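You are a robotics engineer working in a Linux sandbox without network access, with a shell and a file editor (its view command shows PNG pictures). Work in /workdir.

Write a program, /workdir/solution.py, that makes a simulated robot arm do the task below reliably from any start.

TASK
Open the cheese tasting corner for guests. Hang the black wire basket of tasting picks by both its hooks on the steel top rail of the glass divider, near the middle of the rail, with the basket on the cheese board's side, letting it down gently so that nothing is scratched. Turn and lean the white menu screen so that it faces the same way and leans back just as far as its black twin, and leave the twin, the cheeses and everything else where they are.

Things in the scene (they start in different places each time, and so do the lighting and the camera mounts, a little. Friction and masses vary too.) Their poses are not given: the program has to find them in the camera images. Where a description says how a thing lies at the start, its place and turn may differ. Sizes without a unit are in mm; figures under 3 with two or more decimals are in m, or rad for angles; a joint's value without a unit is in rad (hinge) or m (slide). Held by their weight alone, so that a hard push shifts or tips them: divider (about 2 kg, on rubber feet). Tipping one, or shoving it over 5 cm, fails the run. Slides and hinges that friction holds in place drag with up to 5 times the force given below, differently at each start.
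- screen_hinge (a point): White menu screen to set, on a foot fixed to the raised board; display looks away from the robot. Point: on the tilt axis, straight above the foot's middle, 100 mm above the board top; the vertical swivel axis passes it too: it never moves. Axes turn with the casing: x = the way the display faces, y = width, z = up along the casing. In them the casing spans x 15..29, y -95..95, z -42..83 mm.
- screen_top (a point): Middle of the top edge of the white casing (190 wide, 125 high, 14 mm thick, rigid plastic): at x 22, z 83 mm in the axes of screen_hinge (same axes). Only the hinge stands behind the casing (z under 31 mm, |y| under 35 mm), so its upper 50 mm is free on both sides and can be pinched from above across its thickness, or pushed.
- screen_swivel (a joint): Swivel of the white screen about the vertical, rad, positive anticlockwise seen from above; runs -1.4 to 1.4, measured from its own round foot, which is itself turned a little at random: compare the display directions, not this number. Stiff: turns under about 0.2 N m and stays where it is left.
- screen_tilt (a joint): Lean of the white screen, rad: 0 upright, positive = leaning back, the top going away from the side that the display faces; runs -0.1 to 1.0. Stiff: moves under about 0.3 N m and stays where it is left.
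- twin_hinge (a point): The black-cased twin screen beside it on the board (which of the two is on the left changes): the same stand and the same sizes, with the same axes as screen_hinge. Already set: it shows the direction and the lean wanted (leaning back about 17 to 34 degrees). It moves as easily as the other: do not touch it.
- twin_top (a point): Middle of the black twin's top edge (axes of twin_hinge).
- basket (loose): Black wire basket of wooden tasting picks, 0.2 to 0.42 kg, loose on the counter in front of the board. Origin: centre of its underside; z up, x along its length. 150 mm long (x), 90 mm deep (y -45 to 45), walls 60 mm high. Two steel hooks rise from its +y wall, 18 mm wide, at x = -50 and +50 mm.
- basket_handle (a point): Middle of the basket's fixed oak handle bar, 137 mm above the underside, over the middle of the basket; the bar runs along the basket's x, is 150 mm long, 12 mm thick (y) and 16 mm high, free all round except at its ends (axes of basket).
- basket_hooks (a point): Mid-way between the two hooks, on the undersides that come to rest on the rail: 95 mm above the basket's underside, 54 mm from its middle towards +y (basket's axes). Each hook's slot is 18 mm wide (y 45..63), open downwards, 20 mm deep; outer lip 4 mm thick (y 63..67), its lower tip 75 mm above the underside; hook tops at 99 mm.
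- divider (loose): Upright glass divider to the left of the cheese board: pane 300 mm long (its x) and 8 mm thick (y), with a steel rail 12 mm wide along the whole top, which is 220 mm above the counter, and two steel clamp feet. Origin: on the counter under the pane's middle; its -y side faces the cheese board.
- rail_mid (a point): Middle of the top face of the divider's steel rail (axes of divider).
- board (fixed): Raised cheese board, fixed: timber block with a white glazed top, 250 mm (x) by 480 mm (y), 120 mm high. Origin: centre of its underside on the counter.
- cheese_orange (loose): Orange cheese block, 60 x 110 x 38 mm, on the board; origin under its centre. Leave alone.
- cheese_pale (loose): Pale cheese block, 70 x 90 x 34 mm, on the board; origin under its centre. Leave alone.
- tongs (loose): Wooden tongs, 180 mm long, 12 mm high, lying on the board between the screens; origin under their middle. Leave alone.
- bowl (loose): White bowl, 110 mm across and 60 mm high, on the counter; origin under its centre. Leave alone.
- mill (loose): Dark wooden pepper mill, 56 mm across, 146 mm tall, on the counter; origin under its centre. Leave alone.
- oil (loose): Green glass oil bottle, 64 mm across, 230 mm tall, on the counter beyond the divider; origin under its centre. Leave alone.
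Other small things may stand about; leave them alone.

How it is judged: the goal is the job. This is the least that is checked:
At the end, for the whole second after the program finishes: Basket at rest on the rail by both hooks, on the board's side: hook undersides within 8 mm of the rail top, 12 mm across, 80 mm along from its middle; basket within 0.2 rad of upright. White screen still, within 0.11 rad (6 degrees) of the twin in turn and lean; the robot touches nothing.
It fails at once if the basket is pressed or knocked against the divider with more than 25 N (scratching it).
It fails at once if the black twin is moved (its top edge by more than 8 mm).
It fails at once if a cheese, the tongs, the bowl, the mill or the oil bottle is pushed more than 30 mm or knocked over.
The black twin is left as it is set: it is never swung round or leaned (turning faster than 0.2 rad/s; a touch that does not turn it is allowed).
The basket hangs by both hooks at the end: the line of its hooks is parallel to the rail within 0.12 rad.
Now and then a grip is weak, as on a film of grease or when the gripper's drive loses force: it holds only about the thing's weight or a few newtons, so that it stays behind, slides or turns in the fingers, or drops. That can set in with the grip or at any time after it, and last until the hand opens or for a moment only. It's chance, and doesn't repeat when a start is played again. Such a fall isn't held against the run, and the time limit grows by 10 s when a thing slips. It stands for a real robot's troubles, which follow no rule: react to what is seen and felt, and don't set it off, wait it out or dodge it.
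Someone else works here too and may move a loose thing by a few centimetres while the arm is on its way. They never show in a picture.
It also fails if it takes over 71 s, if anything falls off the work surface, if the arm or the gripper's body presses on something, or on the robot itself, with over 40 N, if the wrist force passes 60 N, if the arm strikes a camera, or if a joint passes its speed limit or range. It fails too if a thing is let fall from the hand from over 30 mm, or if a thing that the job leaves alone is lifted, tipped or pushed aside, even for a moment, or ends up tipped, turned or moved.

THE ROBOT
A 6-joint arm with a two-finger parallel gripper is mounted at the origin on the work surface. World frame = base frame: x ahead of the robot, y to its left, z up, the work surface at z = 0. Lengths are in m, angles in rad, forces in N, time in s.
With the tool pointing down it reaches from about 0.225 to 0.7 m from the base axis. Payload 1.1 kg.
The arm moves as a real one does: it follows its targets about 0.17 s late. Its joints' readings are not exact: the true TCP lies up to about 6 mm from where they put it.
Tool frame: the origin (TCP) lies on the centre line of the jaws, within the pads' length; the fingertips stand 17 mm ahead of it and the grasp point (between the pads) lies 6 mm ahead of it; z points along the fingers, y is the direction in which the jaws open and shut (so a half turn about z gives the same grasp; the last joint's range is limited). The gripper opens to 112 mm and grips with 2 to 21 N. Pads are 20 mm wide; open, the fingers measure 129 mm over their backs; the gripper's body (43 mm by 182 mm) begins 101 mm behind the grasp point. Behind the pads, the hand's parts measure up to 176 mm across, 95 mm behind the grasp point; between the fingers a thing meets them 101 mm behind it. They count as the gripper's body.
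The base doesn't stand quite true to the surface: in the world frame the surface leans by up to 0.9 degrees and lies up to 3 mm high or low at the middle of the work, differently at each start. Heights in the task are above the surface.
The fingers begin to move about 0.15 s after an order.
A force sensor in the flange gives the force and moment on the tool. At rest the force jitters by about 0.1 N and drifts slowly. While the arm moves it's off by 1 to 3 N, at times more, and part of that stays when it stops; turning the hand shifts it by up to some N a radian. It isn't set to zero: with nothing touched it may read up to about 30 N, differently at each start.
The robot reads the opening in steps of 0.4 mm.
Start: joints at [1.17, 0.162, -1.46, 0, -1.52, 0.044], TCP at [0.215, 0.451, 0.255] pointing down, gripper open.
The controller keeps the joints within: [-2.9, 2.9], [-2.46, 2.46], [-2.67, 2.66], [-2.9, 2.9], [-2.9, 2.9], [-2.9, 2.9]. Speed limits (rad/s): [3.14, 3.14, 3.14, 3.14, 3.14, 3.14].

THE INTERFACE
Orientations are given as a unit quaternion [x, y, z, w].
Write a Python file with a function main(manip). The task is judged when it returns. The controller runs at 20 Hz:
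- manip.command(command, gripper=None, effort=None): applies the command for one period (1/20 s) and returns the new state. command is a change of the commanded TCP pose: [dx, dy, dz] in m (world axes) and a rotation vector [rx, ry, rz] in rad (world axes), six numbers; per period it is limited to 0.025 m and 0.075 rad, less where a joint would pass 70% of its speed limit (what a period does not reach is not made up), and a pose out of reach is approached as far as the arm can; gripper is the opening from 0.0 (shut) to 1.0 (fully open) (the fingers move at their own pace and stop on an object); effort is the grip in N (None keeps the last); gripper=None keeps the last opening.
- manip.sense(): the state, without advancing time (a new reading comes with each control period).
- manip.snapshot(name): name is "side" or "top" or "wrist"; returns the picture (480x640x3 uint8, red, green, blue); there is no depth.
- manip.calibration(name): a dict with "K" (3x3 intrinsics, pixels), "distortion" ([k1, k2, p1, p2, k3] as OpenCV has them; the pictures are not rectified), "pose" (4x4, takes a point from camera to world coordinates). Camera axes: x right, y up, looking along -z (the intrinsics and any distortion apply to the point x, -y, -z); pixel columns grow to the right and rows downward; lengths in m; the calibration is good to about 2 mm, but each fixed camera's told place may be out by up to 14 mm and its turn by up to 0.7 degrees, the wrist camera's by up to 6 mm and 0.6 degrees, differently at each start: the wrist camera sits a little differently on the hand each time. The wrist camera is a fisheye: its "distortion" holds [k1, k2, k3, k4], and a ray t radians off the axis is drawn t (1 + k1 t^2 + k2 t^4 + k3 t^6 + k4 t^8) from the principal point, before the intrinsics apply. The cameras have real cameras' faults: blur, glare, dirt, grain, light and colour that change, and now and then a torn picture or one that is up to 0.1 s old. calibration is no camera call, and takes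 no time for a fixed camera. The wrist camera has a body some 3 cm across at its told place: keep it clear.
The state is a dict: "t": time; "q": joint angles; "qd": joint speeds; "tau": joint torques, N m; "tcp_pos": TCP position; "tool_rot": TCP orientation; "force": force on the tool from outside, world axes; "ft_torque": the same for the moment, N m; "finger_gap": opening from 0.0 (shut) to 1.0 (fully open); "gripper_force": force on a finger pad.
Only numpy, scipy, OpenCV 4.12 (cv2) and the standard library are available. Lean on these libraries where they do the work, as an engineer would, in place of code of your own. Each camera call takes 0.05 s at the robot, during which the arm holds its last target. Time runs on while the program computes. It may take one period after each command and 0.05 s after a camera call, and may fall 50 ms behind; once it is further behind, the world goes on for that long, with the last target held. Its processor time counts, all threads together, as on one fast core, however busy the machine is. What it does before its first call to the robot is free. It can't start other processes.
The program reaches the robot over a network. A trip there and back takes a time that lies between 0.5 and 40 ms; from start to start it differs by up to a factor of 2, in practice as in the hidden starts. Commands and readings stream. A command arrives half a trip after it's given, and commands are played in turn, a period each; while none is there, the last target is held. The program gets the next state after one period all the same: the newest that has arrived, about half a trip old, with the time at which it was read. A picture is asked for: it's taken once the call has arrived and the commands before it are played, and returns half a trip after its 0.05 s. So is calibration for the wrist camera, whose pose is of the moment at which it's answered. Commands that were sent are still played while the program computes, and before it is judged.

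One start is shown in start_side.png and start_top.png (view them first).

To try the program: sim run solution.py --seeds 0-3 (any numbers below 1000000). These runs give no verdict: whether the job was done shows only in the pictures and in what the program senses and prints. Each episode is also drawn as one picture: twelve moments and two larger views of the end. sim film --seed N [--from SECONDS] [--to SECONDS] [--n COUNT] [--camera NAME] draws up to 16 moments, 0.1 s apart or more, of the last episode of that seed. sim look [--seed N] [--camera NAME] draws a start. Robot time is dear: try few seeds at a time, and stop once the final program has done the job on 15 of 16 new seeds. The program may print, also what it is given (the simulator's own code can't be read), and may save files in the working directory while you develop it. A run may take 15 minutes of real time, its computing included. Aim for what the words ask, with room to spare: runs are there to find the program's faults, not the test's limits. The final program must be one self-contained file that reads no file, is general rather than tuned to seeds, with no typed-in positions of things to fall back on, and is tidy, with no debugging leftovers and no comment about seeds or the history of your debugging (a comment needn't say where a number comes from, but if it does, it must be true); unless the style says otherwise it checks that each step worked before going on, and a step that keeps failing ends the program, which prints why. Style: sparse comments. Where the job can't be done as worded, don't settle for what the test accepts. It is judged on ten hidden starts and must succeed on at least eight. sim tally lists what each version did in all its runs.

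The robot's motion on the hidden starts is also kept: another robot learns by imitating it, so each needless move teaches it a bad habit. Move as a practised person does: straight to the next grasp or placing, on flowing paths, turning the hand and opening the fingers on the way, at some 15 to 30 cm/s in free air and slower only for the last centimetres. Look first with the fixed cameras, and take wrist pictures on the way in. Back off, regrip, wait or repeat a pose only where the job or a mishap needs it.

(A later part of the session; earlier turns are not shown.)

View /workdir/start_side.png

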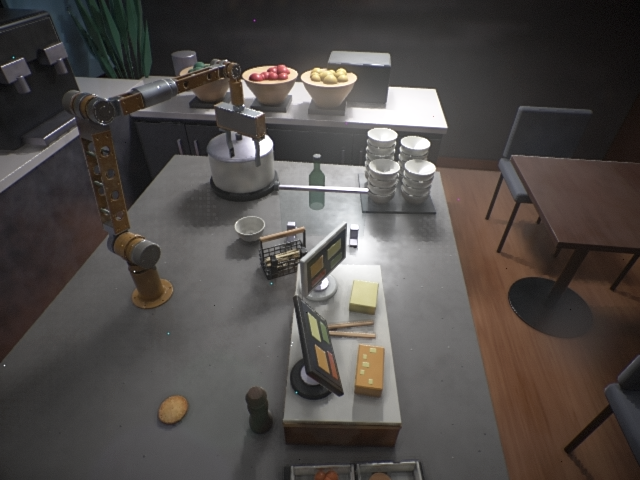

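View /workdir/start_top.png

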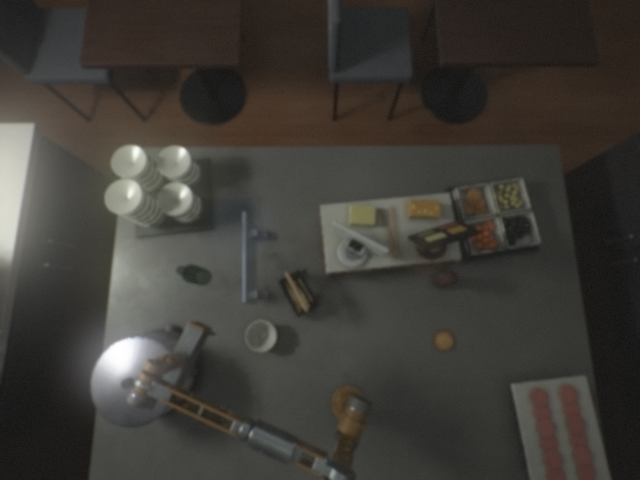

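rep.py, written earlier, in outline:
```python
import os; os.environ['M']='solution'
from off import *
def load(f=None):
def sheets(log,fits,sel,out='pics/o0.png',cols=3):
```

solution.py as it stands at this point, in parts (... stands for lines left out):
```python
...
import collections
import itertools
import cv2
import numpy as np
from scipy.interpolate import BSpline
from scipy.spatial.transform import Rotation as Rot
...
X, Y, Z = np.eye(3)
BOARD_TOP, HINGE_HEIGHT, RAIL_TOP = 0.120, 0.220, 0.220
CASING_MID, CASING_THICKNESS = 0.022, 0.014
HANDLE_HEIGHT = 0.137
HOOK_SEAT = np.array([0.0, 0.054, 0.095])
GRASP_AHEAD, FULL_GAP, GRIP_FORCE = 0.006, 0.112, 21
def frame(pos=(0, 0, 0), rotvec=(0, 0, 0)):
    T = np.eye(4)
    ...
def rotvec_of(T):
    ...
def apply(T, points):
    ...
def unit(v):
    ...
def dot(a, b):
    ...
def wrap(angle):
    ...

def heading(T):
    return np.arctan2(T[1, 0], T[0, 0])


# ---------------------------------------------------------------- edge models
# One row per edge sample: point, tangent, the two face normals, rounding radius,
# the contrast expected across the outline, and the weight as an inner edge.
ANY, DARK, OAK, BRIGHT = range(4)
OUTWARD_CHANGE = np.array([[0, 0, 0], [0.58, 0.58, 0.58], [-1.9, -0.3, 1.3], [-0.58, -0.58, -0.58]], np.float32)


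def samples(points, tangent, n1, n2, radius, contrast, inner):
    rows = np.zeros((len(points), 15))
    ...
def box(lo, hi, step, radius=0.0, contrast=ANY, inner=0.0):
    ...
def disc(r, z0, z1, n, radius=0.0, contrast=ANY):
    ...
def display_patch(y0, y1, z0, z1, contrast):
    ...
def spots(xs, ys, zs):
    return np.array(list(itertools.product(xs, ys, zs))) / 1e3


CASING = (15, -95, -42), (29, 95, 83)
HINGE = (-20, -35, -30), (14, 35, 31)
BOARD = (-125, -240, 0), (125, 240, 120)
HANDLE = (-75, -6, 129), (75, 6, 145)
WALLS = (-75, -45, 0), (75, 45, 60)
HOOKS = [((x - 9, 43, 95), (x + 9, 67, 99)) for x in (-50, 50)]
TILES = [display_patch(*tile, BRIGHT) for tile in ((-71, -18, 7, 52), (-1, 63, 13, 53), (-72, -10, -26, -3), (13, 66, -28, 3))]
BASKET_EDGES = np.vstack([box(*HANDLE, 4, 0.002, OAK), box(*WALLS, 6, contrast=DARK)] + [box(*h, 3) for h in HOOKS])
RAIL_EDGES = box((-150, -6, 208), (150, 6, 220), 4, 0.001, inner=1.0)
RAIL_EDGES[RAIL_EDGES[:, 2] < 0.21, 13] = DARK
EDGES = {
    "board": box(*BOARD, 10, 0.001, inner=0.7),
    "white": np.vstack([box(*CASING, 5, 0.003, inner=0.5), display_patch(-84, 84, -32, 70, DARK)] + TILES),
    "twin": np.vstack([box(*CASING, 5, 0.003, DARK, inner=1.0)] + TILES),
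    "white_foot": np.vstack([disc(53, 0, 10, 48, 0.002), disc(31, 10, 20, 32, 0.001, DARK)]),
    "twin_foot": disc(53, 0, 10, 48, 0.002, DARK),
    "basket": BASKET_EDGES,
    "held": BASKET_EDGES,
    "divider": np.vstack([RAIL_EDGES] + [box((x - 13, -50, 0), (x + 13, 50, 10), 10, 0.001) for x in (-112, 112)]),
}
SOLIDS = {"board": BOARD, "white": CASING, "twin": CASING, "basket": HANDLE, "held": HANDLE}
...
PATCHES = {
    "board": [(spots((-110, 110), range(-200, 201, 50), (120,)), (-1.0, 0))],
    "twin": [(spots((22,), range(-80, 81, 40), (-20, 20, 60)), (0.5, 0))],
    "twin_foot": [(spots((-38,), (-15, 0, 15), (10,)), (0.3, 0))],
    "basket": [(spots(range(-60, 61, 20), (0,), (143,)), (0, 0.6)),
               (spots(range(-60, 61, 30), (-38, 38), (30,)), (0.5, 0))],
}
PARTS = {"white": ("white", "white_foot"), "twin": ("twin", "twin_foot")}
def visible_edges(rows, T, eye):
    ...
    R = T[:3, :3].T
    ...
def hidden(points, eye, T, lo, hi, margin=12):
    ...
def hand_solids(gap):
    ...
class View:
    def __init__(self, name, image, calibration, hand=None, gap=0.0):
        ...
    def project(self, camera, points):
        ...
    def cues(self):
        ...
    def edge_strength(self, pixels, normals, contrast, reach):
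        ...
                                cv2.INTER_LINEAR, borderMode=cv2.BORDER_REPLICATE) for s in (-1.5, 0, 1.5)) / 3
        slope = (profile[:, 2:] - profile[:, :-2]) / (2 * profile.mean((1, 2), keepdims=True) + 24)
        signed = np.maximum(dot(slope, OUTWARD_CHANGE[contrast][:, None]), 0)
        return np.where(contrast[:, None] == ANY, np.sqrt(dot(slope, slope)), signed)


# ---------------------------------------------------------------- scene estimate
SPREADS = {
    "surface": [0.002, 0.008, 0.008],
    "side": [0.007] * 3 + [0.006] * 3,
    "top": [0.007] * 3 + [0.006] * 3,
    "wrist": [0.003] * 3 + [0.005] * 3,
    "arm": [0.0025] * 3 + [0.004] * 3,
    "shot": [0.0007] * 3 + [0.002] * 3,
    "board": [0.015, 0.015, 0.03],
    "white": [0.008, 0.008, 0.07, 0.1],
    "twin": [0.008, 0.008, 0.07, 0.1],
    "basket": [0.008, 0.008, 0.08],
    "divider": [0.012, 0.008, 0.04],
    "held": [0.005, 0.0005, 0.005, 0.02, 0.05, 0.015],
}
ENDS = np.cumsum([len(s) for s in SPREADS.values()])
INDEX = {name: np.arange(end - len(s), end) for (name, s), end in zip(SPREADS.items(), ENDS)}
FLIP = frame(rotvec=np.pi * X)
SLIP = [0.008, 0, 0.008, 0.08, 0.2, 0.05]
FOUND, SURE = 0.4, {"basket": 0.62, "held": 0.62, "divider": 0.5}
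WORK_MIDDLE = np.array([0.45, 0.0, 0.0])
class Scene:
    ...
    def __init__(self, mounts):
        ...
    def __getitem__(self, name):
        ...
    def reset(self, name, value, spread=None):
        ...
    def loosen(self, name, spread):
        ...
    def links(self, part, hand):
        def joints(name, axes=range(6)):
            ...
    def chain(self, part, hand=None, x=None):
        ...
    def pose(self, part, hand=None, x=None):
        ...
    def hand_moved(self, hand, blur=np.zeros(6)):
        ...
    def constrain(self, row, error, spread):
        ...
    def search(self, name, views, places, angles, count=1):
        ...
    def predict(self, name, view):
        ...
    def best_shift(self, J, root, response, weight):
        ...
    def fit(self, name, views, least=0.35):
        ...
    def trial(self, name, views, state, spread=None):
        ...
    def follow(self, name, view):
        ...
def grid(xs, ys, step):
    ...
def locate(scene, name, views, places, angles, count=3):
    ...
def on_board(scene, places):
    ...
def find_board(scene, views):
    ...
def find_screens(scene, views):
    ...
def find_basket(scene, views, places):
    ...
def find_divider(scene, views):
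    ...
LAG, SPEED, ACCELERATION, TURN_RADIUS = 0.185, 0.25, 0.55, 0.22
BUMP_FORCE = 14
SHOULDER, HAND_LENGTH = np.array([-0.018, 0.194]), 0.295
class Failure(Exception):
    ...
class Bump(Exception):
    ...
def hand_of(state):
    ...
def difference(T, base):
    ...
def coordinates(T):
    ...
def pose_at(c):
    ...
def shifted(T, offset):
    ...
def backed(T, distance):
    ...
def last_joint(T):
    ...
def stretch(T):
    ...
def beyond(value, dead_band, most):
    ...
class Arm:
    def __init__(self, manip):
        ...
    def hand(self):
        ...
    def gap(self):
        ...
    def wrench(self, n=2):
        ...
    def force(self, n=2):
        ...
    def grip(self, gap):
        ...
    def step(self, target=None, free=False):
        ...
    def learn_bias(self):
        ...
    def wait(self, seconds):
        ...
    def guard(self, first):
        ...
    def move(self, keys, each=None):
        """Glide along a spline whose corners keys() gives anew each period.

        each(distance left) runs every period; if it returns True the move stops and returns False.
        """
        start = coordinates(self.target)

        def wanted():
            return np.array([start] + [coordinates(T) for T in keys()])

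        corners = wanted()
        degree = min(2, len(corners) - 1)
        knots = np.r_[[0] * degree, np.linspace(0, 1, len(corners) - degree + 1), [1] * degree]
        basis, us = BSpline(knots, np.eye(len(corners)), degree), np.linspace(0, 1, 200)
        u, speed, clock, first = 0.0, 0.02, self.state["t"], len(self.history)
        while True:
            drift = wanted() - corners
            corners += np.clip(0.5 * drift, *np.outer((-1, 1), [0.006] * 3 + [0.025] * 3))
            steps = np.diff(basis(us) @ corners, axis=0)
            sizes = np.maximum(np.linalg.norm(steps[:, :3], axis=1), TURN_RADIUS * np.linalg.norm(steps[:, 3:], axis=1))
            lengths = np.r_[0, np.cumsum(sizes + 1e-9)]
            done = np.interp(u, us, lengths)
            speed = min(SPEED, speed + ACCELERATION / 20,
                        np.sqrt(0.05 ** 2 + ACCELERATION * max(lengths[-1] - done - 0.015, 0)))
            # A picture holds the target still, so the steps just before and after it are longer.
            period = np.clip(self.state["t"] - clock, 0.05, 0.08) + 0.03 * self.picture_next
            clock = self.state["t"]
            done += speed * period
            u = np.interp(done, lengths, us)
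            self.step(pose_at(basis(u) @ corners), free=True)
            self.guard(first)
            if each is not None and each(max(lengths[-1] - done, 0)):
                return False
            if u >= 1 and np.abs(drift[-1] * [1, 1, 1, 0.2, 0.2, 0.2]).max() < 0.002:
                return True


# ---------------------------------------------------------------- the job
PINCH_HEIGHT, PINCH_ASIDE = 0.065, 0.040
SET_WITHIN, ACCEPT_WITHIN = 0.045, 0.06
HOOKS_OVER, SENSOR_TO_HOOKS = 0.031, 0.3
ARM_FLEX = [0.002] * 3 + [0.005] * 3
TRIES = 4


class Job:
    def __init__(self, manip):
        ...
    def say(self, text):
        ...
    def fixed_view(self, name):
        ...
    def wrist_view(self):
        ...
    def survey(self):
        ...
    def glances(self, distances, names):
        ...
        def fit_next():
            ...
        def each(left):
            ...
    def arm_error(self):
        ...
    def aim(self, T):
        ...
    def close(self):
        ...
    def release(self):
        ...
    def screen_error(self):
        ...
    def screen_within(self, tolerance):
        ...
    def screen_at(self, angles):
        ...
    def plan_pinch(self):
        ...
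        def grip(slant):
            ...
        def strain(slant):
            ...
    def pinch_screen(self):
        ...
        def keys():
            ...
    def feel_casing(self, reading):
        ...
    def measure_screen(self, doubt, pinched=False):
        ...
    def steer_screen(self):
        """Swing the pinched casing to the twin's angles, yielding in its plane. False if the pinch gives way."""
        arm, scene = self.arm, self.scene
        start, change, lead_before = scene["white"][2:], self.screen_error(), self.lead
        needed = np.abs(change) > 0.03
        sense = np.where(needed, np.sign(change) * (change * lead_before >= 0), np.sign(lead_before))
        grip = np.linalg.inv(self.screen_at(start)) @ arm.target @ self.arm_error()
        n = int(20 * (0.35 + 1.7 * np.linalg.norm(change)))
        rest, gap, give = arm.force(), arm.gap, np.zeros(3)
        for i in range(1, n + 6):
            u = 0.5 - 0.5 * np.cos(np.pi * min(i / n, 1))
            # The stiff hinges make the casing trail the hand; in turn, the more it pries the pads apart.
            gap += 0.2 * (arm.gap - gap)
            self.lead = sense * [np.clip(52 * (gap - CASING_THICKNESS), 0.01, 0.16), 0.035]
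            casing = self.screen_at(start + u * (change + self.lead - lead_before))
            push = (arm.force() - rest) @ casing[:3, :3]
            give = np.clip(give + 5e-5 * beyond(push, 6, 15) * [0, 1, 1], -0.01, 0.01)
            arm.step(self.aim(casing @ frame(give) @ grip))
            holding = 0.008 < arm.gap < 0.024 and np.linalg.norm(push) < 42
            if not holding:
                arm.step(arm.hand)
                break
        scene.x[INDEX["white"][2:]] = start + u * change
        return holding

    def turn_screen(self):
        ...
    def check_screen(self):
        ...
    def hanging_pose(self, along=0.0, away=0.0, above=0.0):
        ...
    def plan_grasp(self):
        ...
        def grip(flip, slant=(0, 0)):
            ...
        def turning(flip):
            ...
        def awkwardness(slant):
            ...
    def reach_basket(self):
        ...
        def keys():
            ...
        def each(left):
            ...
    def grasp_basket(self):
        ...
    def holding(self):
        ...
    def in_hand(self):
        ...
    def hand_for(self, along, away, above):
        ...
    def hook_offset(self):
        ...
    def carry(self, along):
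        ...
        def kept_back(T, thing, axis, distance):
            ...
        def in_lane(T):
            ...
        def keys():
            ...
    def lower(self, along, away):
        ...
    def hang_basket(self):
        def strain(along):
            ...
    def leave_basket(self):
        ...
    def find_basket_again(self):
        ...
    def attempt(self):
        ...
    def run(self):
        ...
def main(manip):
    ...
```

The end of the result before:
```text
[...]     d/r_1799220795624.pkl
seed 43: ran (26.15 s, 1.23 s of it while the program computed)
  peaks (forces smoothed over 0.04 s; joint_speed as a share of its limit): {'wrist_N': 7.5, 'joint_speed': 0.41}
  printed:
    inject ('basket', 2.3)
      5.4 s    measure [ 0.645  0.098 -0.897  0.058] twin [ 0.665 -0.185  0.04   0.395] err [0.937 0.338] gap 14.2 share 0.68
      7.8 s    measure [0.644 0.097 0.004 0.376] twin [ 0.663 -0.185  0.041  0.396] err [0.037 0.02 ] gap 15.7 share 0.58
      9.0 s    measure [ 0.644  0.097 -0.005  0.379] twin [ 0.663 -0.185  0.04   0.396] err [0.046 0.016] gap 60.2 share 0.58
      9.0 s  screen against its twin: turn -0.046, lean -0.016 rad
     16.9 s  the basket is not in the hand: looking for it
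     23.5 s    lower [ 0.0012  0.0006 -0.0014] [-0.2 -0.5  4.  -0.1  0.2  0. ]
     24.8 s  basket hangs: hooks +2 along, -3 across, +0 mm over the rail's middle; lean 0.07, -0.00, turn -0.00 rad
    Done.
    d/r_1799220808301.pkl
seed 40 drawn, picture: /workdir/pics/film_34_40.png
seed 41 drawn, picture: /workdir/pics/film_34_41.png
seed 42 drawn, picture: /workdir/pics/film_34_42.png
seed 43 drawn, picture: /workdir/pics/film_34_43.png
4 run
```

```bash
cd /workdir; python3 -c "
from rep import *
l,f=load('d/r_1799220805217.pkl')
cm=[x for x in l if x[0]=='command']; k=np.argmax([np.abs(x[2]['qd']).max() for x in cm])
for n,a,r in cm[k-14:k+6]: print('%.2f'%r['t'],r['q'].round(2),r['qd'].round(2),r['tcp_pos'],np.array(a[0]).round(3),'%.0f'%(r['finger_gap']*112))
"
```

View /workdir/pics/film_34_43.png

```text
6.89 [-0.35  0.54 -0.93  0.42 -1.4  -1.25] [-0.01 -0.03 -0.04  0.03  0.01 -0.33] [ 0.704 -0.148  0.294] [-0.001  0.001  0.    -0.005 -0.007  0.022] 15
6.94 [-0.35  0.54 -0.93  0.42 -1.4  -1.26] [-0.01 -0.03 -0.05  0.04  0.01 -0.38] [ 0.704 -0.147  0.294] [-0.001  0.001  0.    -0.006 -0.008  0.025] 15
6.99 [-0.35  0.54 -0.94  0.42 -1.4  -1.28] [-0.01 -0.04 -0.06  0.06  0.   -0.43] [ 0.704 -0.147  0.294] [-0.001  0.001  0.    -0.006 -0.009  0.027] 15
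7.04 [-0.35  0.53 -0.94  0.42 -1.4  -1.31] [-0.01 -0.05 -0.07  0.07 -0.01 -0.48] [ 0.703 -0.146  0.294] [-0.001  0.001  0.    -0.006 -0.009  0.029] 15
7.09 [-0.35  0.53 -0.94  0.43 -1.4  -1.33] [-0.01 -0.05 -0.08  0.08 -0.01 -0.52] [ 0.702 -0.145  0.294] [-0.002  0.001  0.    -0.006 -0.01   0.03 ] 15
7.14 [-0.35  0.53 -0.95  0.43 -1.4  -1.36] [-0.01 -0.06 -0.09  0.09 -0.03 -0.58] [ 0.701 -0.143  0.294] [-0.002  0.001  0.    -0.006 -0.011  0.032] 15
7.19 [-0.35  0.53 -0.95  0.44 -1.4  -1.39] [-0.02 -0.06 -0.09  0.11 -0.03 -0.62] [ 0.699 -0.142  0.294] [-0.002  0.001  0.    -0.006 -0.011  0.033] 15
7.24 [-0.35  0.52 -0.96  0.44 -1.4  -1.42] [-0.02 -0.06 -0.1   0.12 -0.04 -0.67] [ 0.698 -0.141  0.294] [-0.002  0.001  0.    -0.006 -0.012  0.034] 15
7.29 [-0.35  0.52 -0.96  0.45 -1.4  -1.46] [-0.03 -0.06 -0.1   0.13 -0.05 -0.71] [ 0.697 -0.139  0.294] [-0.002  0.001  0.    -0.005 -0.012  0.036] 15
7.34 [-0.35  0.52 -0.97  0.46 -1.4  -1.49] [-0.04 -0.06 -0.1   0.14 -0.06 -0.75] [ 0.695 -0.138  0.294] [-0.002  0.001  0.    -0.005 -0.013  0.036] 15
7.39 [-0.36  0.51 -0.97  0.46 -1.41 -1.53] [-0.04 -0.06 -0.1   0.15 -0.07 -0.78] [ 0.693 -0.136  0.295] [-0.002  0.001  0.    -0.005 -0.013  0.037] 15
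7.44 [-0.36  0.51 -0.98  0.47 -1.41 -1.57] [-0.05 -0.06 -0.1   0.17 -0.07 -0.81] [ 0.691 -0.135  0.295] [-0.002  0.001  0.    -0.004 -0.014  0.038] 15
7.49 [-0.36  0.51 -0.98  0.48 -1.42 -1.61] [-0.06 -0.06 -0.1   0.18 -0.07 -0.9 ] [ 0.689 -0.133  0.295] [-0.002  0.001  0.    -0.004 -0.014  0.038] 15
7.54 [-0.36  0.5  -0.99  0.49 -1.42 -1.65] [-0.07 -0.05 -0.1   0.19 -0.1  -0.87] [ 0.687 -0.132  0.295] [-0.003  0.001 -0.    -0.003 -0.015  0.039] 15
7.59 [-0.37  0.5  -0.99  0.5  -1.43 -1.71] [-0.06 -0.04 -0.1   0.03 -0.15 -2.42] [ 0.684 -0.131  0.295] [-0.003  0.    -0.    -0.002 -0.015  0.039] 17
7.64 [-0.37  0.5  -1.    0.51 -1.43 -1.76] [-0.1  -0.03 -0.1   0.19 -0.09 -0.92] [ 0.681 -0.13   0.294] [-0.003  0.    -0.    -0.002 -0.015  0.047] 24
7.69 [-0.38  0.5  -1.    0.52 -1.44 -1.8 ] [-0.11 -0.01 -0.08  0.19 -0.15 -0.92] [ 0.679 -0.13   0.293] [-0.004 -0.    -0.    -0.    -0.012  0.069] 30
7.74 [-0.38  0.5  -1.01  0.53 -1.45 -1.85] [-0.12  0.01 -0.04  0.19 -0.21 -0.98] [ 0.676 -0.13   0.291] [ 0.006 -0.002 -0.001  0.002  0.016 -0.068] 36
7.79 [-0.39  0.5  -1.01  0.54 -1.46 -1.9 ] [-0.14  0.05  0.05  0.44 -0.04 -0.94] [ 0.673 -0.13   0.291] [0. 0. 0. 0. 0. 0.] 39
7.84 [-0.39  0.5  -1.    0.55 -1.46 -1.93] [-0.02  0.01  0.09  0.14 -0.12 -0.37] [ 0.674 -0.129  0.293] [0. 0. 0. 0. 0. 0.] 26
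```

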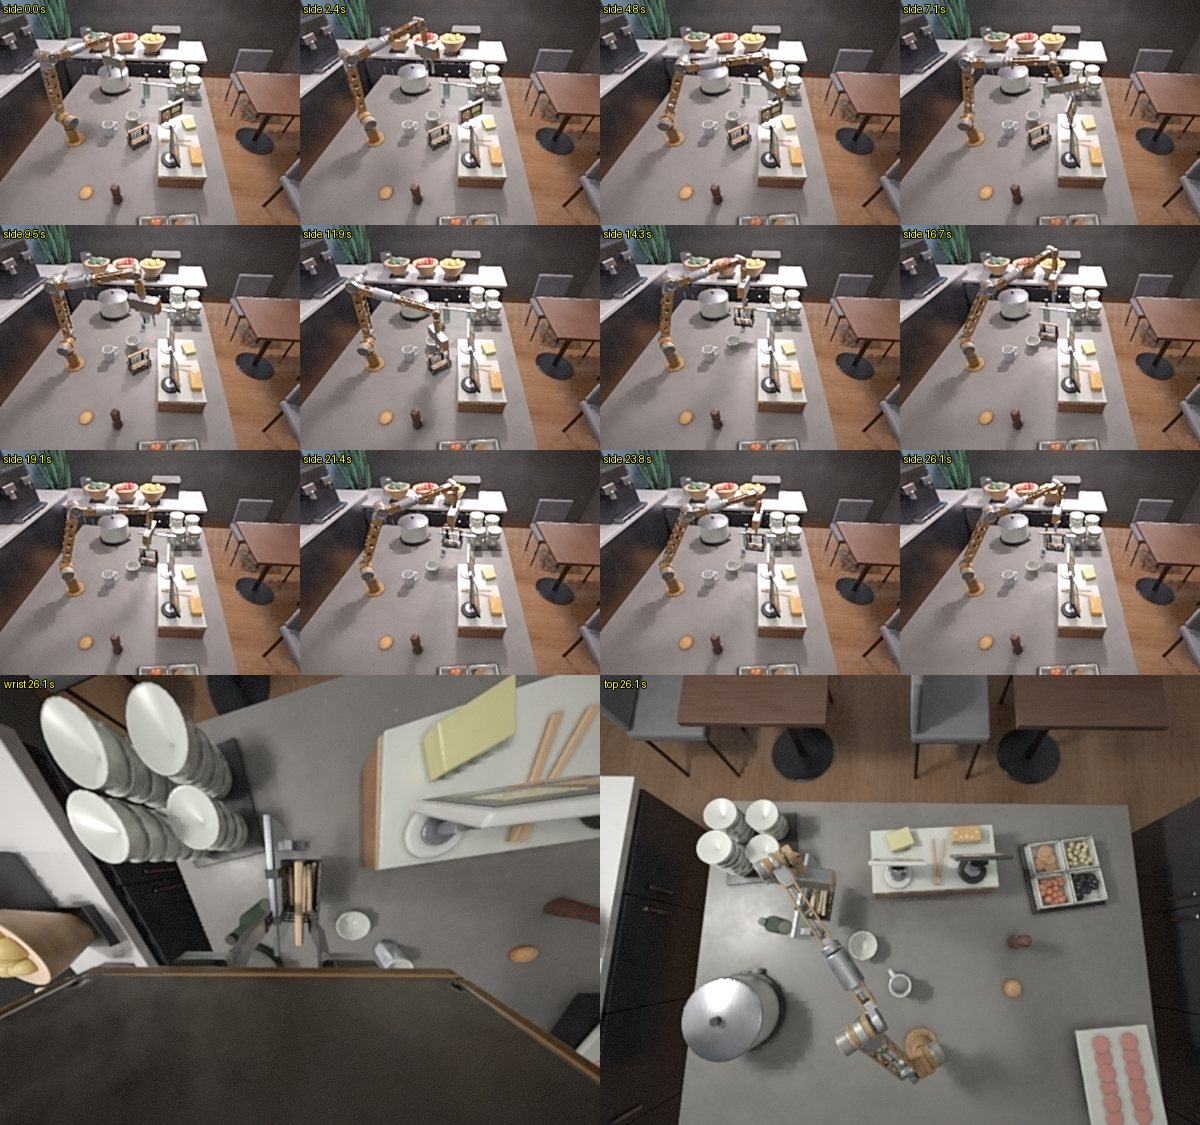

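```bash
cd /workdir; python3 - <<'E'
exec(open('ed.py').read())
rep('''        n = int(20 * (0.35 + 1.7 * np.linalg.norm(change)))
''','''        cruise = 3 + int(20 * np.linalg.norm(change) / SCREEN_SPEED)
        speeds = np.r_[np.convolve(np.ones(cruise), np.ones(6)), np.zeros(4)]
''')
rep('''        for i in range(1, n + 6):
            u = 0.5 - 0.5 * np.cos(np.pi * min(i / n, 1))
''','''        for u in np.cumsum(speeds) / speeds.sum():
''')
rep("PINCH_HEIGHT, PINCH_ASIDE = 0.065, 0.040","PINCH_HEIGHT, PINCH_ASIDE, SCREEN_SPEED = 0.065, 0.040, 0.56")
rep("        start = coordinates(self.target)\n","        start, self.picture_next = coordinates(self.target), False\n")
between("TILES = [","BASKET_EDGES",'''TILES = [display_patch(*tile, BRIGHT)
         for tile in ((-71, -18, 7, 52), (-1, 63, 13, 53), (-72, -10, -26, -3), (13, 66, -28, 3))]
''')
rep("# the contrast expected across the outline, and the weight as an inner edge.","# the contrast expected across the outline, and the weight as an inner edge (-1: painted on a face).\n# Shapes are given in mm.")
rep("RAIL_EDGES[RAIL_EDGES[:, 2] < 0.21, 13] = DARK","RAIL_EDGES[RAIL_EDGES[:, 2] < 0.21, 13] = DARK  # the rail's sides are darker than its top and the glass")
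rep('''SPREADS = {''','''# "arm" is the slowly changing error of the hand's pose reading, "shot" that of a single wrist picture,
# "held" the basket's shift in the fingers.
SPREADS = {''')
save()
E
python3 -m pyflakes solution.py 2>&1 | head; awk 'length>120{print FILENAME": "FNR": "length}' solution.py; sed -n 1,470p solution.py
```

```text
solution.py: 370: 123
solution.py: 421: 121
solution.py: 458: 122
"""Set the white menu screen like its twin, then hang the basket on the divider's rail."""
import collections
import itertools

import cv2
import numpy as np
from scipy.interpolate import BSpline
from scipy.spatial.transform import Rotation as Rot

cv2.setNumThreads(1)
X, Y, Z = np.eye(3)

BOARD_TOP, HINGE_HEIGHT, RAIL_TOP = 0.120, 0.220, 0.220
CASING_MID, CASING_THICKNESS = 0.022, 0.014
HANDLE_HEIGHT = 0.137
HOOK_SEAT = np.array([0.0, 0.054, 0.095])
GRASP_AHEAD, FULL_GAP, GRIP_FORCE = 0.006, 0.112, 21


def frame(pos=(0, 0, 0), rotvec=(0, 0, 0)):
    T = np.eye(4)
    T[:3, :3] = cv2.Rodrigues(np.array(rotvec, float))[0]
    T[:3, 3] = pos
    return T


def rotvec_of(T):
    return Rot.from_matrix(T[:3, :3]).as_rotvec()


def apply(T, points):
    return points @ T[:3, :3].T + T[:3, 3]


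def unit(v):
    return v / (np.linalg.norm(v, axis=-1, keepdims=True) + 1e-12)


def dot(a, b):
    return np.einsum("...i,...i", a, b)


def wrap(angle):
    return (angle + np.pi) % (2 * np.pi) - np.pi


def heading(T):
    return np.arctan2(T[1, 0], T[0, 0])


# ---------------------------------------------------------------- edge models
# One row per edge sample: point, tangent, the two face normals, rounding radius,
# the contrast expected across the outline, and the weight as an inner edge (-1: painted on a face).
# Shapes are given in mm.
ANY, DARK, OAK, BRIGHT = range(4)
OUTWARD_CHANGE = np.array([[0, 0, 0], [0.58, 0.58, 0.58], [-1.9, -0.3, 1.3], [-0.58, -0.58, -0.58]], np.float32)


def samples(points, tangent, n1, n2, radius, contrast, inner):
    rows = np.zeros((len(points), 15))
    rows[:, :3], rows[:, 3:6], rows[:, 6:9], rows[:, 9:12] = points, tangent, n1, n2
    rows[:, 12:] = radius, contrast, inner
    return rows


def box(lo, hi, step, radius=0.0, contrast=ANY, inner=0.0):
    ends = np.array([np.array(lo) / 1e3 + radius, np.array(hi) / 1e3 - radius])
    rows = []
    for a, s, t in itertools.product(range(3), (0, 1), (0, 1)):
        b, c = (a + 1) % 3, (a + 2) % 3
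        n = round((hi[a] - lo[a]) / step)
        p = np.zeros((n, 3))
        p[:, a] = np.linspace(*ends[:, a], 2 * n + 1)[1::2]
        p[:, b], p[:, c] = ends[s, b], ends[t, c]
        e = np.eye(3)
        rows.append(samples(p, e[a], e[b] * (2 * s - 1), e[c] * (2 * t - 1), radius, contrast, inner))
    return np.vstack(rows)


def disc(r, z0, z1, n, radius=0.0, contrast=ANY):
    a = np.arange(n) * 2 * np.pi / n
    out = np.c_[np.cos(a), np.sin(a), 0 * a]
    return np.vstack([samples(out * (r / 1e3 - radius) + Z * (z / 1e3 - s * radius), np.cross(Z, out),
                              out, s * Z, radius, contrast, 0.0) for z, s in ((z0, -1), (z1, 1))])


def display_patch(y0, y1, z0, z1, contrast):
    rows = box((29, y0, z0), (29, y1, z1), 8, contrast=contrast)
    rows = rows[(rows[:, 6] > 0) | (rows[:, 9] > 0)]
    rows[:, 6:9], rows[:, 9:12] = X, rows[:, 6:9] + rows[:, 9:12] - X
    rows[:, 14] = -1
    return rows


def spots(xs, ys, zs):
    return np.array(list(itertools.product(xs, ys, zs))) / 1e3


CASING = (15, -95, -42), (29, 95, 83)
HINGE = (-20, -35, -30), (14, 35, 31)
BOARD = (-125, -240, 0), (125, 240, 120)
HANDLE = (-75, -6, 129), (75, 6, 145)
WALLS = (-75, -45, 0), (75, 45, 60)
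HOOKS = [((x - 9, 43, 95), (x + 9, 67, 99)) for x in (-50, 50)]
TILES = [display_patch(*tile, BRIGHT)
         for tile in ((-71, -18, 7, 52), (-1, 63, 13, 53), (-72, -10, -26, -3), (13, 66, -28, 3))]
BASKET_EDGES = np.vstack([box(*HANDLE, 4, 0.002, OAK), box(*WALLS, 6, contrast=DARK)] + [box(*h, 3) for h in HOOKS])
RAIL_EDGES = box((-150, -6, 208), (150, 6, 220), 4, 0.001, inner=1.0)
RAIL_EDGES[RAIL_EDGES[:, 2] < 0.21, 13] = DARK  # the rail's sides are darker than its top and the glass
EDGES = {
    "board": box(*BOARD, 10, 0.001, inner=0.7),
    "white": np.vstack([box(*CASING, 5, 0.003, inner=0.5), display_patch(-84, 84, -32, 70, DARK)] + TILES),
    "twin": np.vstack([box(*CASING, 5, 0.003, DARK, inner=1.0)] + TILES),
    "white_foot": np.vstack([disc(53, 0, 10, 48, 0.002), disc(31, 10, 20, 32, 0.001, DARK)]),
    "twin_foot": disc(53, 0, 10, 48, 0.002, DARK),
    "basket": BASKET_EDGES,
    "held": BASKET_EDGES,
    "divider": np.vstack([RAIL_EDGES] + [box((x - 13, -50, 0), (x + 13, 50, 10), 10, 0.001) for x in (-112, 112)]),
}
SOLIDS = {"board": BOARD, "white": CASING, "twin": CASING, "basket": HANDLE, "held": HANDLE}
# Points inside the things, with how much darkness and oak colour count there in a search.
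PATCHES = {
    "board": [(spots((-110, 110), range(-200, 201, 50), (120,)), (-1.0, 0))],
    "twin": [(spots((22,), range(-80, 81, 40), (-20, 20, 60)), (0.5, 0))],
    "twin_foot": [(spots((-38,), (-15, 0, 15), (10,)), (0.3, 0))],
    "basket": [(spots(range(-60, 61, 20), (0,), (143,)), (0, 0.6)),
               (spots(range(-60, 61, 30), (-38, 38), (30,)), (0.5, 0))],
}
PARTS = {"white": ("white", "white_foot"), "twin": ("twin", "twin_foot")}


def visible_edges(rows, T, eye):
    """World points, tangents, outward directions, contrasts and weights of the edges seen from eye."""
    ray = unit(apply(np.linalg.inv(T), eye) - rows[:, :3])
    f1, f2 = dot(ray, rows[:, 6:9]), dot(ray, rows[:, 9:12])
    painted = rows[:, 14] < 0
    outline = np.where(painted, f1 > 0.14, f1 * f2 < 0)
    # A face seen at a grazing angle mirrors its surroundings, so its near edge shows better than its far one.
    faint = np.maximum(rows[:, 14], 0) * np.clip(1.5 - np.maximum(f1, f2) / 0.25, 0, 0.85)
    weight = np.where(outline, 1 - faint, np.maximum(rows[:, 14], 0) * (f1 > 0))
    keep = (weight > 0) & (np.abs(dot(ray, rows[:, 3:6])) < 0.95)
    rows, ray, outline, painted = rows[keep], ray[keep], outline[keep], painted[keep]
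    corner = rows[:, 9:12] + rows[:, 6:9] * ~painted[:, None]
    out = unit(np.cross(rows[:, 3:6], ray))
    out *= np.where(dot(out, corner) < 0, -1, 1)[:, None]
    points = rows[:, :3] + rows[:, 12:13] * np.where(outline[:, None], out, unit(corner))
    R = T[:3, :3].T
    return apply(T, points), rows[:, 3:6] @ R, out @ R, (rows[:, 13] * outline).astype(int), weight[keep]


def hidden(points, eye, T, lo, hi, margin=12):
    """Whether the line of sight meets a box more than margin mm short of each point."""
    inverse = np.linalg.inv(T)
    start = apply(inverse, eye) * 1e3
    ray = apply(inverse, points) * 1e3 - start + 1e-9
    a, b = (np.array(lo) - start) / ray, (np.array(hi) - start) / ray
    enter, leave = np.minimum(a, b).max(1), np.maximum(a, b).min(1)
    return (enter < leave) & (leave > 0) & (enter < 1 - margin / np.linalg.norm(ray, axis=1))


def hand_solids(gap):
    g = gap * 1e3 / 2
    solids = [((-26, -95, -200), (26, 95, -88))]
    for lo, hi in (((-13, g - 1, -30), (13, g + 12, 20)), ((-15, g + 2, -95), (15, g + 27, -30))):
        solids += [(lo, hi), ((lo[0], -hi[1], lo[2]), (hi[0], -lo[1], hi[2]))]
    return solids


# ---------------------------------------------------------------- pictures
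class View:
    def __init__(self, name, image, calibration, hand=None, gap=0.0):
        self.name, self.hand, self.gap = name, hand, gap
        self.K, self.distortion = np.array(calibration["K"]), np.array(calibration["distortion"], float)
        if name != "wrist" and self.distortion.any():
            image = cv2.undistort(image, self.K, self.distortion)
        self.image = cv2.GaussianBlur(image.astype(np.float32), (0, 0), 0.8)
        self._cues = None

    def project(self, camera, points):
        M = np.linalg.inv(camera)[:3]
        flat = points.reshape(-1, 1, 3)
        if self.name == "wrist":
            pixels = cv2.fisheye.distortPoints(cv2.perspectiveTransform(flat, M), self.K, self.distortion[:4])
        else:
            pixels = cv2.perspectiveTransform(flat, self.K @ M)
        return pixels.reshape(*points.shape[:-1], 2)

    def cues(self):
        """Per pixel: edge direction as a double angle (two channels), darkness and oak colour."""
        if self._cues is None:
            grey = cv2.cvtColor(self.image, cv2.COLOR_RGB2GRAY) + 12
            gx, gy = (cv2.Sobel(self.image, cv2.CV_32F, *d, scale=1 / 8) for d in ((1, 0), (0, 1)))
            xx, yy, xy = (cv2.transform(a * b, np.full((1, 3), 1 / 3)) for a, b in ((gx, gx), (gy, gy), (gx, gy)))
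            norm = xx + yy + (0.025 * grey) ** 2
            around = cv2.blur(self.image, (61, 61))
            dark = np.clip(2 - 2.2 * grey / (cv2.cvtColor(around, cv2.COLOR_RGB2GRAY) + 12), -0.3, 1)
            warmth = (self.image[..., 0] - self.image[..., 2]) / grey
            warmth -= np.median(warmth[160:400:4, 160:480:4])
            oak = np.clip(5 * warmth, 0, 1) * (1 - np.clip(dark, 0, 1))
            self._cues = cv2.GaussianBlur(cv2.merge([(xx - yy) / norm, 2 * xy / norm, dark, oak]), (0, 0), 1.1)
        return self._cues

    def edge_strength(self, pixels, normals, contrast, reach):
        """Edge response along each normal, for offsets of -reach..reach pixels."""
        along = normals[:, ::-1] * [1, -1]
        line = pixels[:, None] + np.arange(-reach - 1, reach + 2)[:, None] * normals[:, None]
        profile = sum(cv2.remap(self.image, (line + s * along[:, None]).astype(np.float32), None,
                                cv2.INTER_LINEAR, borderMode=cv2.BORDER_REPLICATE) for s in (-1.5, 0, 1.5)) / 3
        slope = (profile[:, 2:] - profile[:, :-2]) / (2 * profile.mean((1, 2), keepdims=True) + 24)
        signed = np.maximum(dot(slope, OUTWARD_CHANGE[contrast][:, None]), 0)
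        return np.where(contrast[:, None] == ANY, np.sqrt(dot(slope, slope)), signed)


# ---------------------------------------------------------------- scene estimate
# "arm" is the slowly changing error of the hand's pose reading, "shot" that of a single wrist picture,
# "held" the basket's shift in the fingers.
SPREADS = {
    "surface": [0.002, 0.008, 0.008],
    "side": [0.007] * 3 + [0.006] * 3,
    "top": [0.007] * 3 + [0.006] * 3,
    "wrist": [0.003] * 3 + [0.005] * 3,
    "arm": [0.0025] * 3 + [0.004] * 3,
    "shot": [0.0007] * 3 + [0.002] * 3,
    "board": [0.015, 0.015, 0.03],
    "white": [0.008, 0.008, 0.07, 0.1],
    "twin": [0.008, 0.008, 0.07, 0.1],
    "basket": [0.008, 0.008, 0.08],
    "divider": [0.012, 0.008, 0.04],
    "held": [0.005, 0.0005, 0.005, 0.02, 0.05, 0.015],
}
ENDS = np.cumsum([len(s) for s in SPREADS.values()])
INDEX = {name: np.arange(end - len(s), end) for (name, s), end in zip(SPREADS.items(), ENDS)}
FLIP = frame(rotvec=np.pi * X)
SLIP = [0.008, 0, 0.008, 0.08, 0.2, 0.05]
FOUND, SURE = 0.4, {"basket": 0.62, "held": 0.62, "divider": 0.5}
WORK_MIDDLE = np.array([0.45, 0.0, 0.0])


class Scene:
    """Kalman filter over the poses of the things and the errors of cameras, arm and surface."""

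    def __init__(self, mounts):
        self.mounts = mounts
        self.x = np.zeros(ENDS[-1])
        self.P = np.diag(np.concatenate(list(SPREADS.values())) ** 2)
        self.known = set()
        self.hold = np.eye(4)
        self.last_hand = None
        self.rng = np.random.default_rng(0)

    def __getitem__(self, name):
        return self.x[INDEX[name]]

    def reset(self, name, value, spread=None):
        i = INDEX[name]
        self.x[i] = value
        self.P[i], self.P[:, i] = 0, 0
        self.P[i, i] = np.square(SPREADS[name] if spread is None else spread)

    def loosen(self, name, spread):
        self.P[INDEX[name], INDEX[name]] += np.square(spread)

    def links(self, part, hand):
        def joints(name, axes=range(6)):
            return list(zip(INDEX[name], axes))

        if part in ("side", "top"):
            return [self.mounts[part]] + joints(part)
        if part in ("hand", "wrist", "held"):
            links = [hand] + joints("arm") + joints("shot")
            if part == "hand":
                return links
            return links + [self.mounts[part] if part == "wrist" else self.hold] + joints(part) + (
                [frame(-HANDLE_HEIGHT * Z)] if part == "held" else [])
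        name = part.split("_")[0]
        links = [frame(WORK_MIDDLE)] + joints("surface", (2, 3, 4)) + [frame(-WORK_MIDDLE)]
        if part.endswith("_foot"):
            return links + joints(name, (0, 1)) + [frame(BOARD_TOP * Z)]
        if name in PARTS:
            # Leaning back is a turn about -y, hence the half turns around that joint.
            *place, lean = joints(name, (0, 1, 5, 4))
            return links + place + [frame(HINGE_HEIGHT * Z), FLIP, lean, FLIP]
        return links + joints(name, (0, 1, 5))

    def chain(self, part, hand=None, x=None):
        """Pose of a part, and its world twist (v, w) per unit of each state."""
        x = self.x if x is None else x
        T, twists = np.eye(4), np.zeros((6, len(x)))
        for link in self.links(part, hand):
            if not isinstance(link, tuple):
                T = T @ link
                continue
            i, axis = link
            a, o = T[:3, axis % 3], T[:3, 3]
            if axis < 3:
                twists[:3, i] = a
                o += a * x[i]
            else:
                twists[:, i] = o[1] * a[2] - o[2] * a[1], o[2] * a[0] - o[0] * a[2], o[0] * a[1] - o[1] * a[0], *a
                T[:3, :3] = T[:3, :3] @ cv2.Rodrigues(np.eye(3)[axis - 3] * x[i])[0]
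        return T, twists

    def pose(self, part, hand=None, x=None):
        return self.chain(part, hand, x)[0]

    def hand_moved(self, hand, blur=np.zeros(6)):
        """The arm's error drifts as it moves; blur is the hand's travel within a picture's time doubt."""
        if self.last_hand is not None:
            step = np.linalg.inv(self.last_hand) @ hand
            travel = np.linalg.norm(step[:3, 3]) + 0.05 * np.linalg.norm(rotvec_of(step))
            keep, i = np.exp(-travel / 1.2), INDEX["arm"]
            A = np.eye(len(self.x))
            A[np.ix_(i, i)] = keep * np.kron(np.eye(2), step[:3, :3].T)
            self.x, self.P = A @ self.x, A @ self.P @ A.T
            self.loosen("arm", np.sqrt(1 - keep ** 2) * np.array(SPREADS["arm"]))
        self.last_hand = hand
        self.reset("shot", 0)
        self.P[np.ix_(INDEX["shot"], INDEX["shot"])] += np.outer(blur, blur)

    def constrain(self, row, error, spread):
        gain = self.P @ row / (row @ self.P @ row + spread ** 2)
        self.x, self.P = self.x - gain * error, self.P - np.outer(gain, row @ self.P)

    def search(self, name, views, places, angles, count=1):
        """Score every place and set of angles against the pictures; return the best distinct states."""
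        shifts = np.c_[places - places.mean(0), np.zeros(len(places))].astype(np.float32)
        cameras = [self.pose(v.name, v.hand) for v in views]
        scores = np.zeros((len(angles), len(places)))
        x = self.x.copy()
        for k, angle in enumerate(angles):
            x[INDEX[name]] = np.r_[places.mean(0), angle]
            poses = {part: self.pose(part, x=x) for part in PARTS.get(name, (name,))}
            for view, camera in zip(views, cameras):
                edges = [visible_edges(EDGES[p][::5], T, camera[:3, 3]) for p, T in poses.items()]
                points, tangents, _, _, weight = map(np.concatenate, zip(*edges))
                t = unit(view.project(camera, points + 1e-3 * tangents) - view.project(camera, points))
                gains = np.c_[t[:, 1] ** 2 - t[:, 0] ** 2, -2 * t[:, 0] * t[:, 1], np.zeros((len(t), 2))]
                gains *= weight[:, None] / weight.sum()
                for part, T in poses.items():
                    for patch, gain in PATCHES.get(part, ()):
                        points = np.vstack([points, apply(T, patch)])
                        gains = np.vstack([gains, np.tile(np.r_[0, 0, gain] / len(patch), (len(patch), 1))])
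                placed = np.tile(shifts, len(points)) + points.astype(np.float32).ravel()
                pixels = view.project(camera, placed.reshape(len(shifts), -1, 3))
                cues = cv2.remap(view.cues(), pixels, None, cv2.INTER_NEAREST)
                scores[k] += cues.reshape(len(shifts), -1) @ gains.astype(np.float32).ravel() / len(views)
        best = []
        for _ in range(count):
            k, j = np.unravel_index(scores.argmax(), scores.shape)
            best.append((scores[k, j], np.r_[places[j], angles[k]]))
            alike = np.abs(wrap(angles - angles[k])).max(1) < 0.25
            scores[np.ix_(alike, np.linalg.norm(places - places[j], axis=1) < 0.03)] = -1
        return best

    def predict(self, name, view):
        """Where the thing's edges should be in a picture, and how they shift with the state."""
        camera, camera_twists = self.chain(view.name, view.hand)
        eye = camera[:3, 3]
        solids = [(self.pose(n, view.hand), *SOLIDS[n]) for n in self.known | {name} if n in SOLIDS]
        if "held" in self.known and name != "held":
            solids += [(self.pose("held", view.hand), *s) for s in [WALLS] + HOOKS]
        if view.name == "wrist":
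            hand = self.pose("hand", view.hand)
            solids += [(hand, *s) for s in hand_solids(view.gap)]
        found = []
        for part in PARTS.get(name, (name,)):
            T, twists = self.chain(part, view.hand)
            stride = 1 if np.linalg.norm(T[:3, 3] - eye) < 0.33 else 2
            points, tangents, out, contrast, weight = visible_edges(EDGES[part][::stride], T, eye)
            pixels, ahead, beside = view.project(camera, np.array([points, points + 1e-4 * tangents, points + 1e-4 * out]))
            normals = unit(ahead - pixels)[:, ::-1] * [1, -1]
            scale = dot(beside - pixels, normals) / 1e-4
            normals *= np.sign(scale)[:, None]
            pull = out * np.abs(scale)[:, None]
            J = np.c_[pull, np.cross(points, pull)] @ (twists - camera_twists)
            ok = (unit(points - eye) @ camera[:3, 2] > 0.35) & (np.abs(pixels - [320, 240]) < [312, 232]).all(1)
            for solid in solids:
                ok &= ~hidden(points, eye, *solid)
            if part in PARTS:
                ok &= (contrast == BRIGHT) | ~hidden(points, eye, T, *HINGE, margin=-200)
            noise = np.hypot(1.8 if view.name == "top" else 1.3, 0.0012 * scale)
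            found.append([a[ok] for a in (pixels, normals, contrast, J, weight, noise)])
        return [np.concatenate(a) for a in zip(*found)]

    def best_shift(self, J, root, response, weight):
        """Random search over the filter's doubt for the state change that lays the model on the edges."""
        U, s, Vt = np.linalg.svd(J @ root, full_matrices=False)
        s = s[:8]
        basis = (U[:, :8] * s).T.astype(np.float32)
        size = s / np.sqrt(len(J))
        rows = np.arange(len(J)) * response.shape[1]
        z = np.zeros((1, 8))
        for pixels, n in ((40, 600), (4, 250), (2, 200), (1, 150), (0.5, 100)):
            spread = np.minimum(pixels / (size + 1e-6), 1.2 if pixels > 4 else 0.6)
            z = np.vstack([z, z[self.rng.integers(len(z), size=n)] + spread * self.rng.standard_normal((n, 8))])
            field = cv2.GaussianBlur(response, (0, 1), min(pixels, 3) / 2 + 0.3)
            column = np.clip(z.astype(np.float32) @ basis + response.shape[1] / 2, 0, response.shape[1] - 1)
            score = field.ravel()[column.astype(int) + rows] @ weight - 0.25 * dot(z, z)
            z = z[np.argsort(-score)[:max(1, int(3 * min(pixels, 4)))]]
        return root @ Vt[:8].T @ z[0]

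    def fit(self, name, views, least=0.35):
        """Fit a thing's edges in the pictures. Returns the share found; below least nothing changes."""
        start, share = self.x.copy(), 0.0
        values, vectors = np.linalg.eigh(self.P)
        root = vectors * np.sqrt(np.maximum(values, 0))
        for coarse in (True, False):
            seen = [(view, self.predict(name, view)) for view in views]
            seen = [(view, p) for view, p in seen if len(p[0])]
            if sum(len(p[0]) for _, p in seen) < 14:
                self.x = start
                return 0.0
            J, weight, noise = (np.concatenate([p[i] for _, p in seen]) for i in (3, 4, 5))
            reach = int(np.clip(3 * np.linalg.norm(J @ root, axis=1).max() + 3, 5, 45)) if coarse else 5
            strength = np.vstack([view.edge_strength(*p[:3], reach) for view, p in seen]).astype(np.float32)
            if coarse:
                peak = strength / (cv2.dilate(strength, np.ones((1, 5))) + 1e-4)
                self.x = start + self.best_shift(J, root, peak ** 2 * strength / (strength + 0.05), weight)
        left, middle, right = strength[:, :-2], strength[:, 1:-1], strength[:, 2:]
        quality = middle / (middle + 0.05) * ((middle > left) & (middle >= right) & (middle > 0.012))
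        offsets = np.arange(1 - reach, reach) + np.clip(0.5 * (right - left) / (2 * middle - left - right + 1e-9), -1, 1)
        offsets += (J @ (self.x - start))[:, None]
        A, shift, rows = J @ root, J @ (self.x - start), np.arange(len(J))
        for width in (1.5, 1.2, 1.0, 1.0, 0.8, 0.8):
            match = quality / (1 + ((offsets - shift[:, None]) / (width * noise[:, None])) ** 2) ** 2
            pick = match.argmax(1)
            w = weight * match[rows, pick] / noise ** 2
            information = np.eye(len(start)) + A.T @ (A * w[:, None])
            z = np.linalg.solve(information, A.T @ (w * offsets[rows, pick]))
            shift = A @ z
        share = weight @ np.minimum(2 * match[rows, pick], 1) / weight.sum()
        if share < least:
            self.x = start
        else:
            self.x, self.P = start + root @ z, root @ np.linalg.solve(information, root.T)
        return share

    def trial(self, name, views, state, spread=None):
        """Fit a thing afresh from state. Returns the share found and the filter it would give."""
        before = self.x, self.P
        self.x, self.P = self.x.copy(), self.P.copy()
        self.reset(name, state, spread)
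        fits = [[view] for view in views] if name == "board" else [views]
        result = np.mean([self.fit(name, some, 0) for some in fits]), self.x, self.P
        self.x, self.P = before
        return result

    def follow(self, name, view):
        """Fit a thing that may have been moved: a jump is believed only if it matches clearly better."""
        before = self.x.copy(), self.P.copy()
        best = self.fit(name, [view], FOUND), self.x, self.P
        if best[0] < SURE[name]:
            self.x, self.P = before
            if name == "held":
                self.loosen(name, SLIP)
                moved = [(self.fit(name, [view], FOUND), self.x, self.P)]
            else:
                places, angles = self[name][:2] + grid((-0.05, 0.051), (-0.05, 0.051), 0.004), np.arange(-0.3, 0.31, 0.06)
                found = self.search(name, [view], places, self[name][2] + angles[:, None], 2)
                moved = [self.trial(name, [view], state, [0.003, 0.003, 0.03]) for _, state in found]
            moved = max(moved, key=lambda result: result[0])
            best = moved if moved[0] > max(FOUND, best[0] + 0.08) else best
        share, self.x, self.P = best
        return share


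def grid(xs, ys, step):
    return np.stack(np.meshgrid(np.arange(*xs, step), np.arange(*ys, step)), -1).reshape(-1, 2)
```

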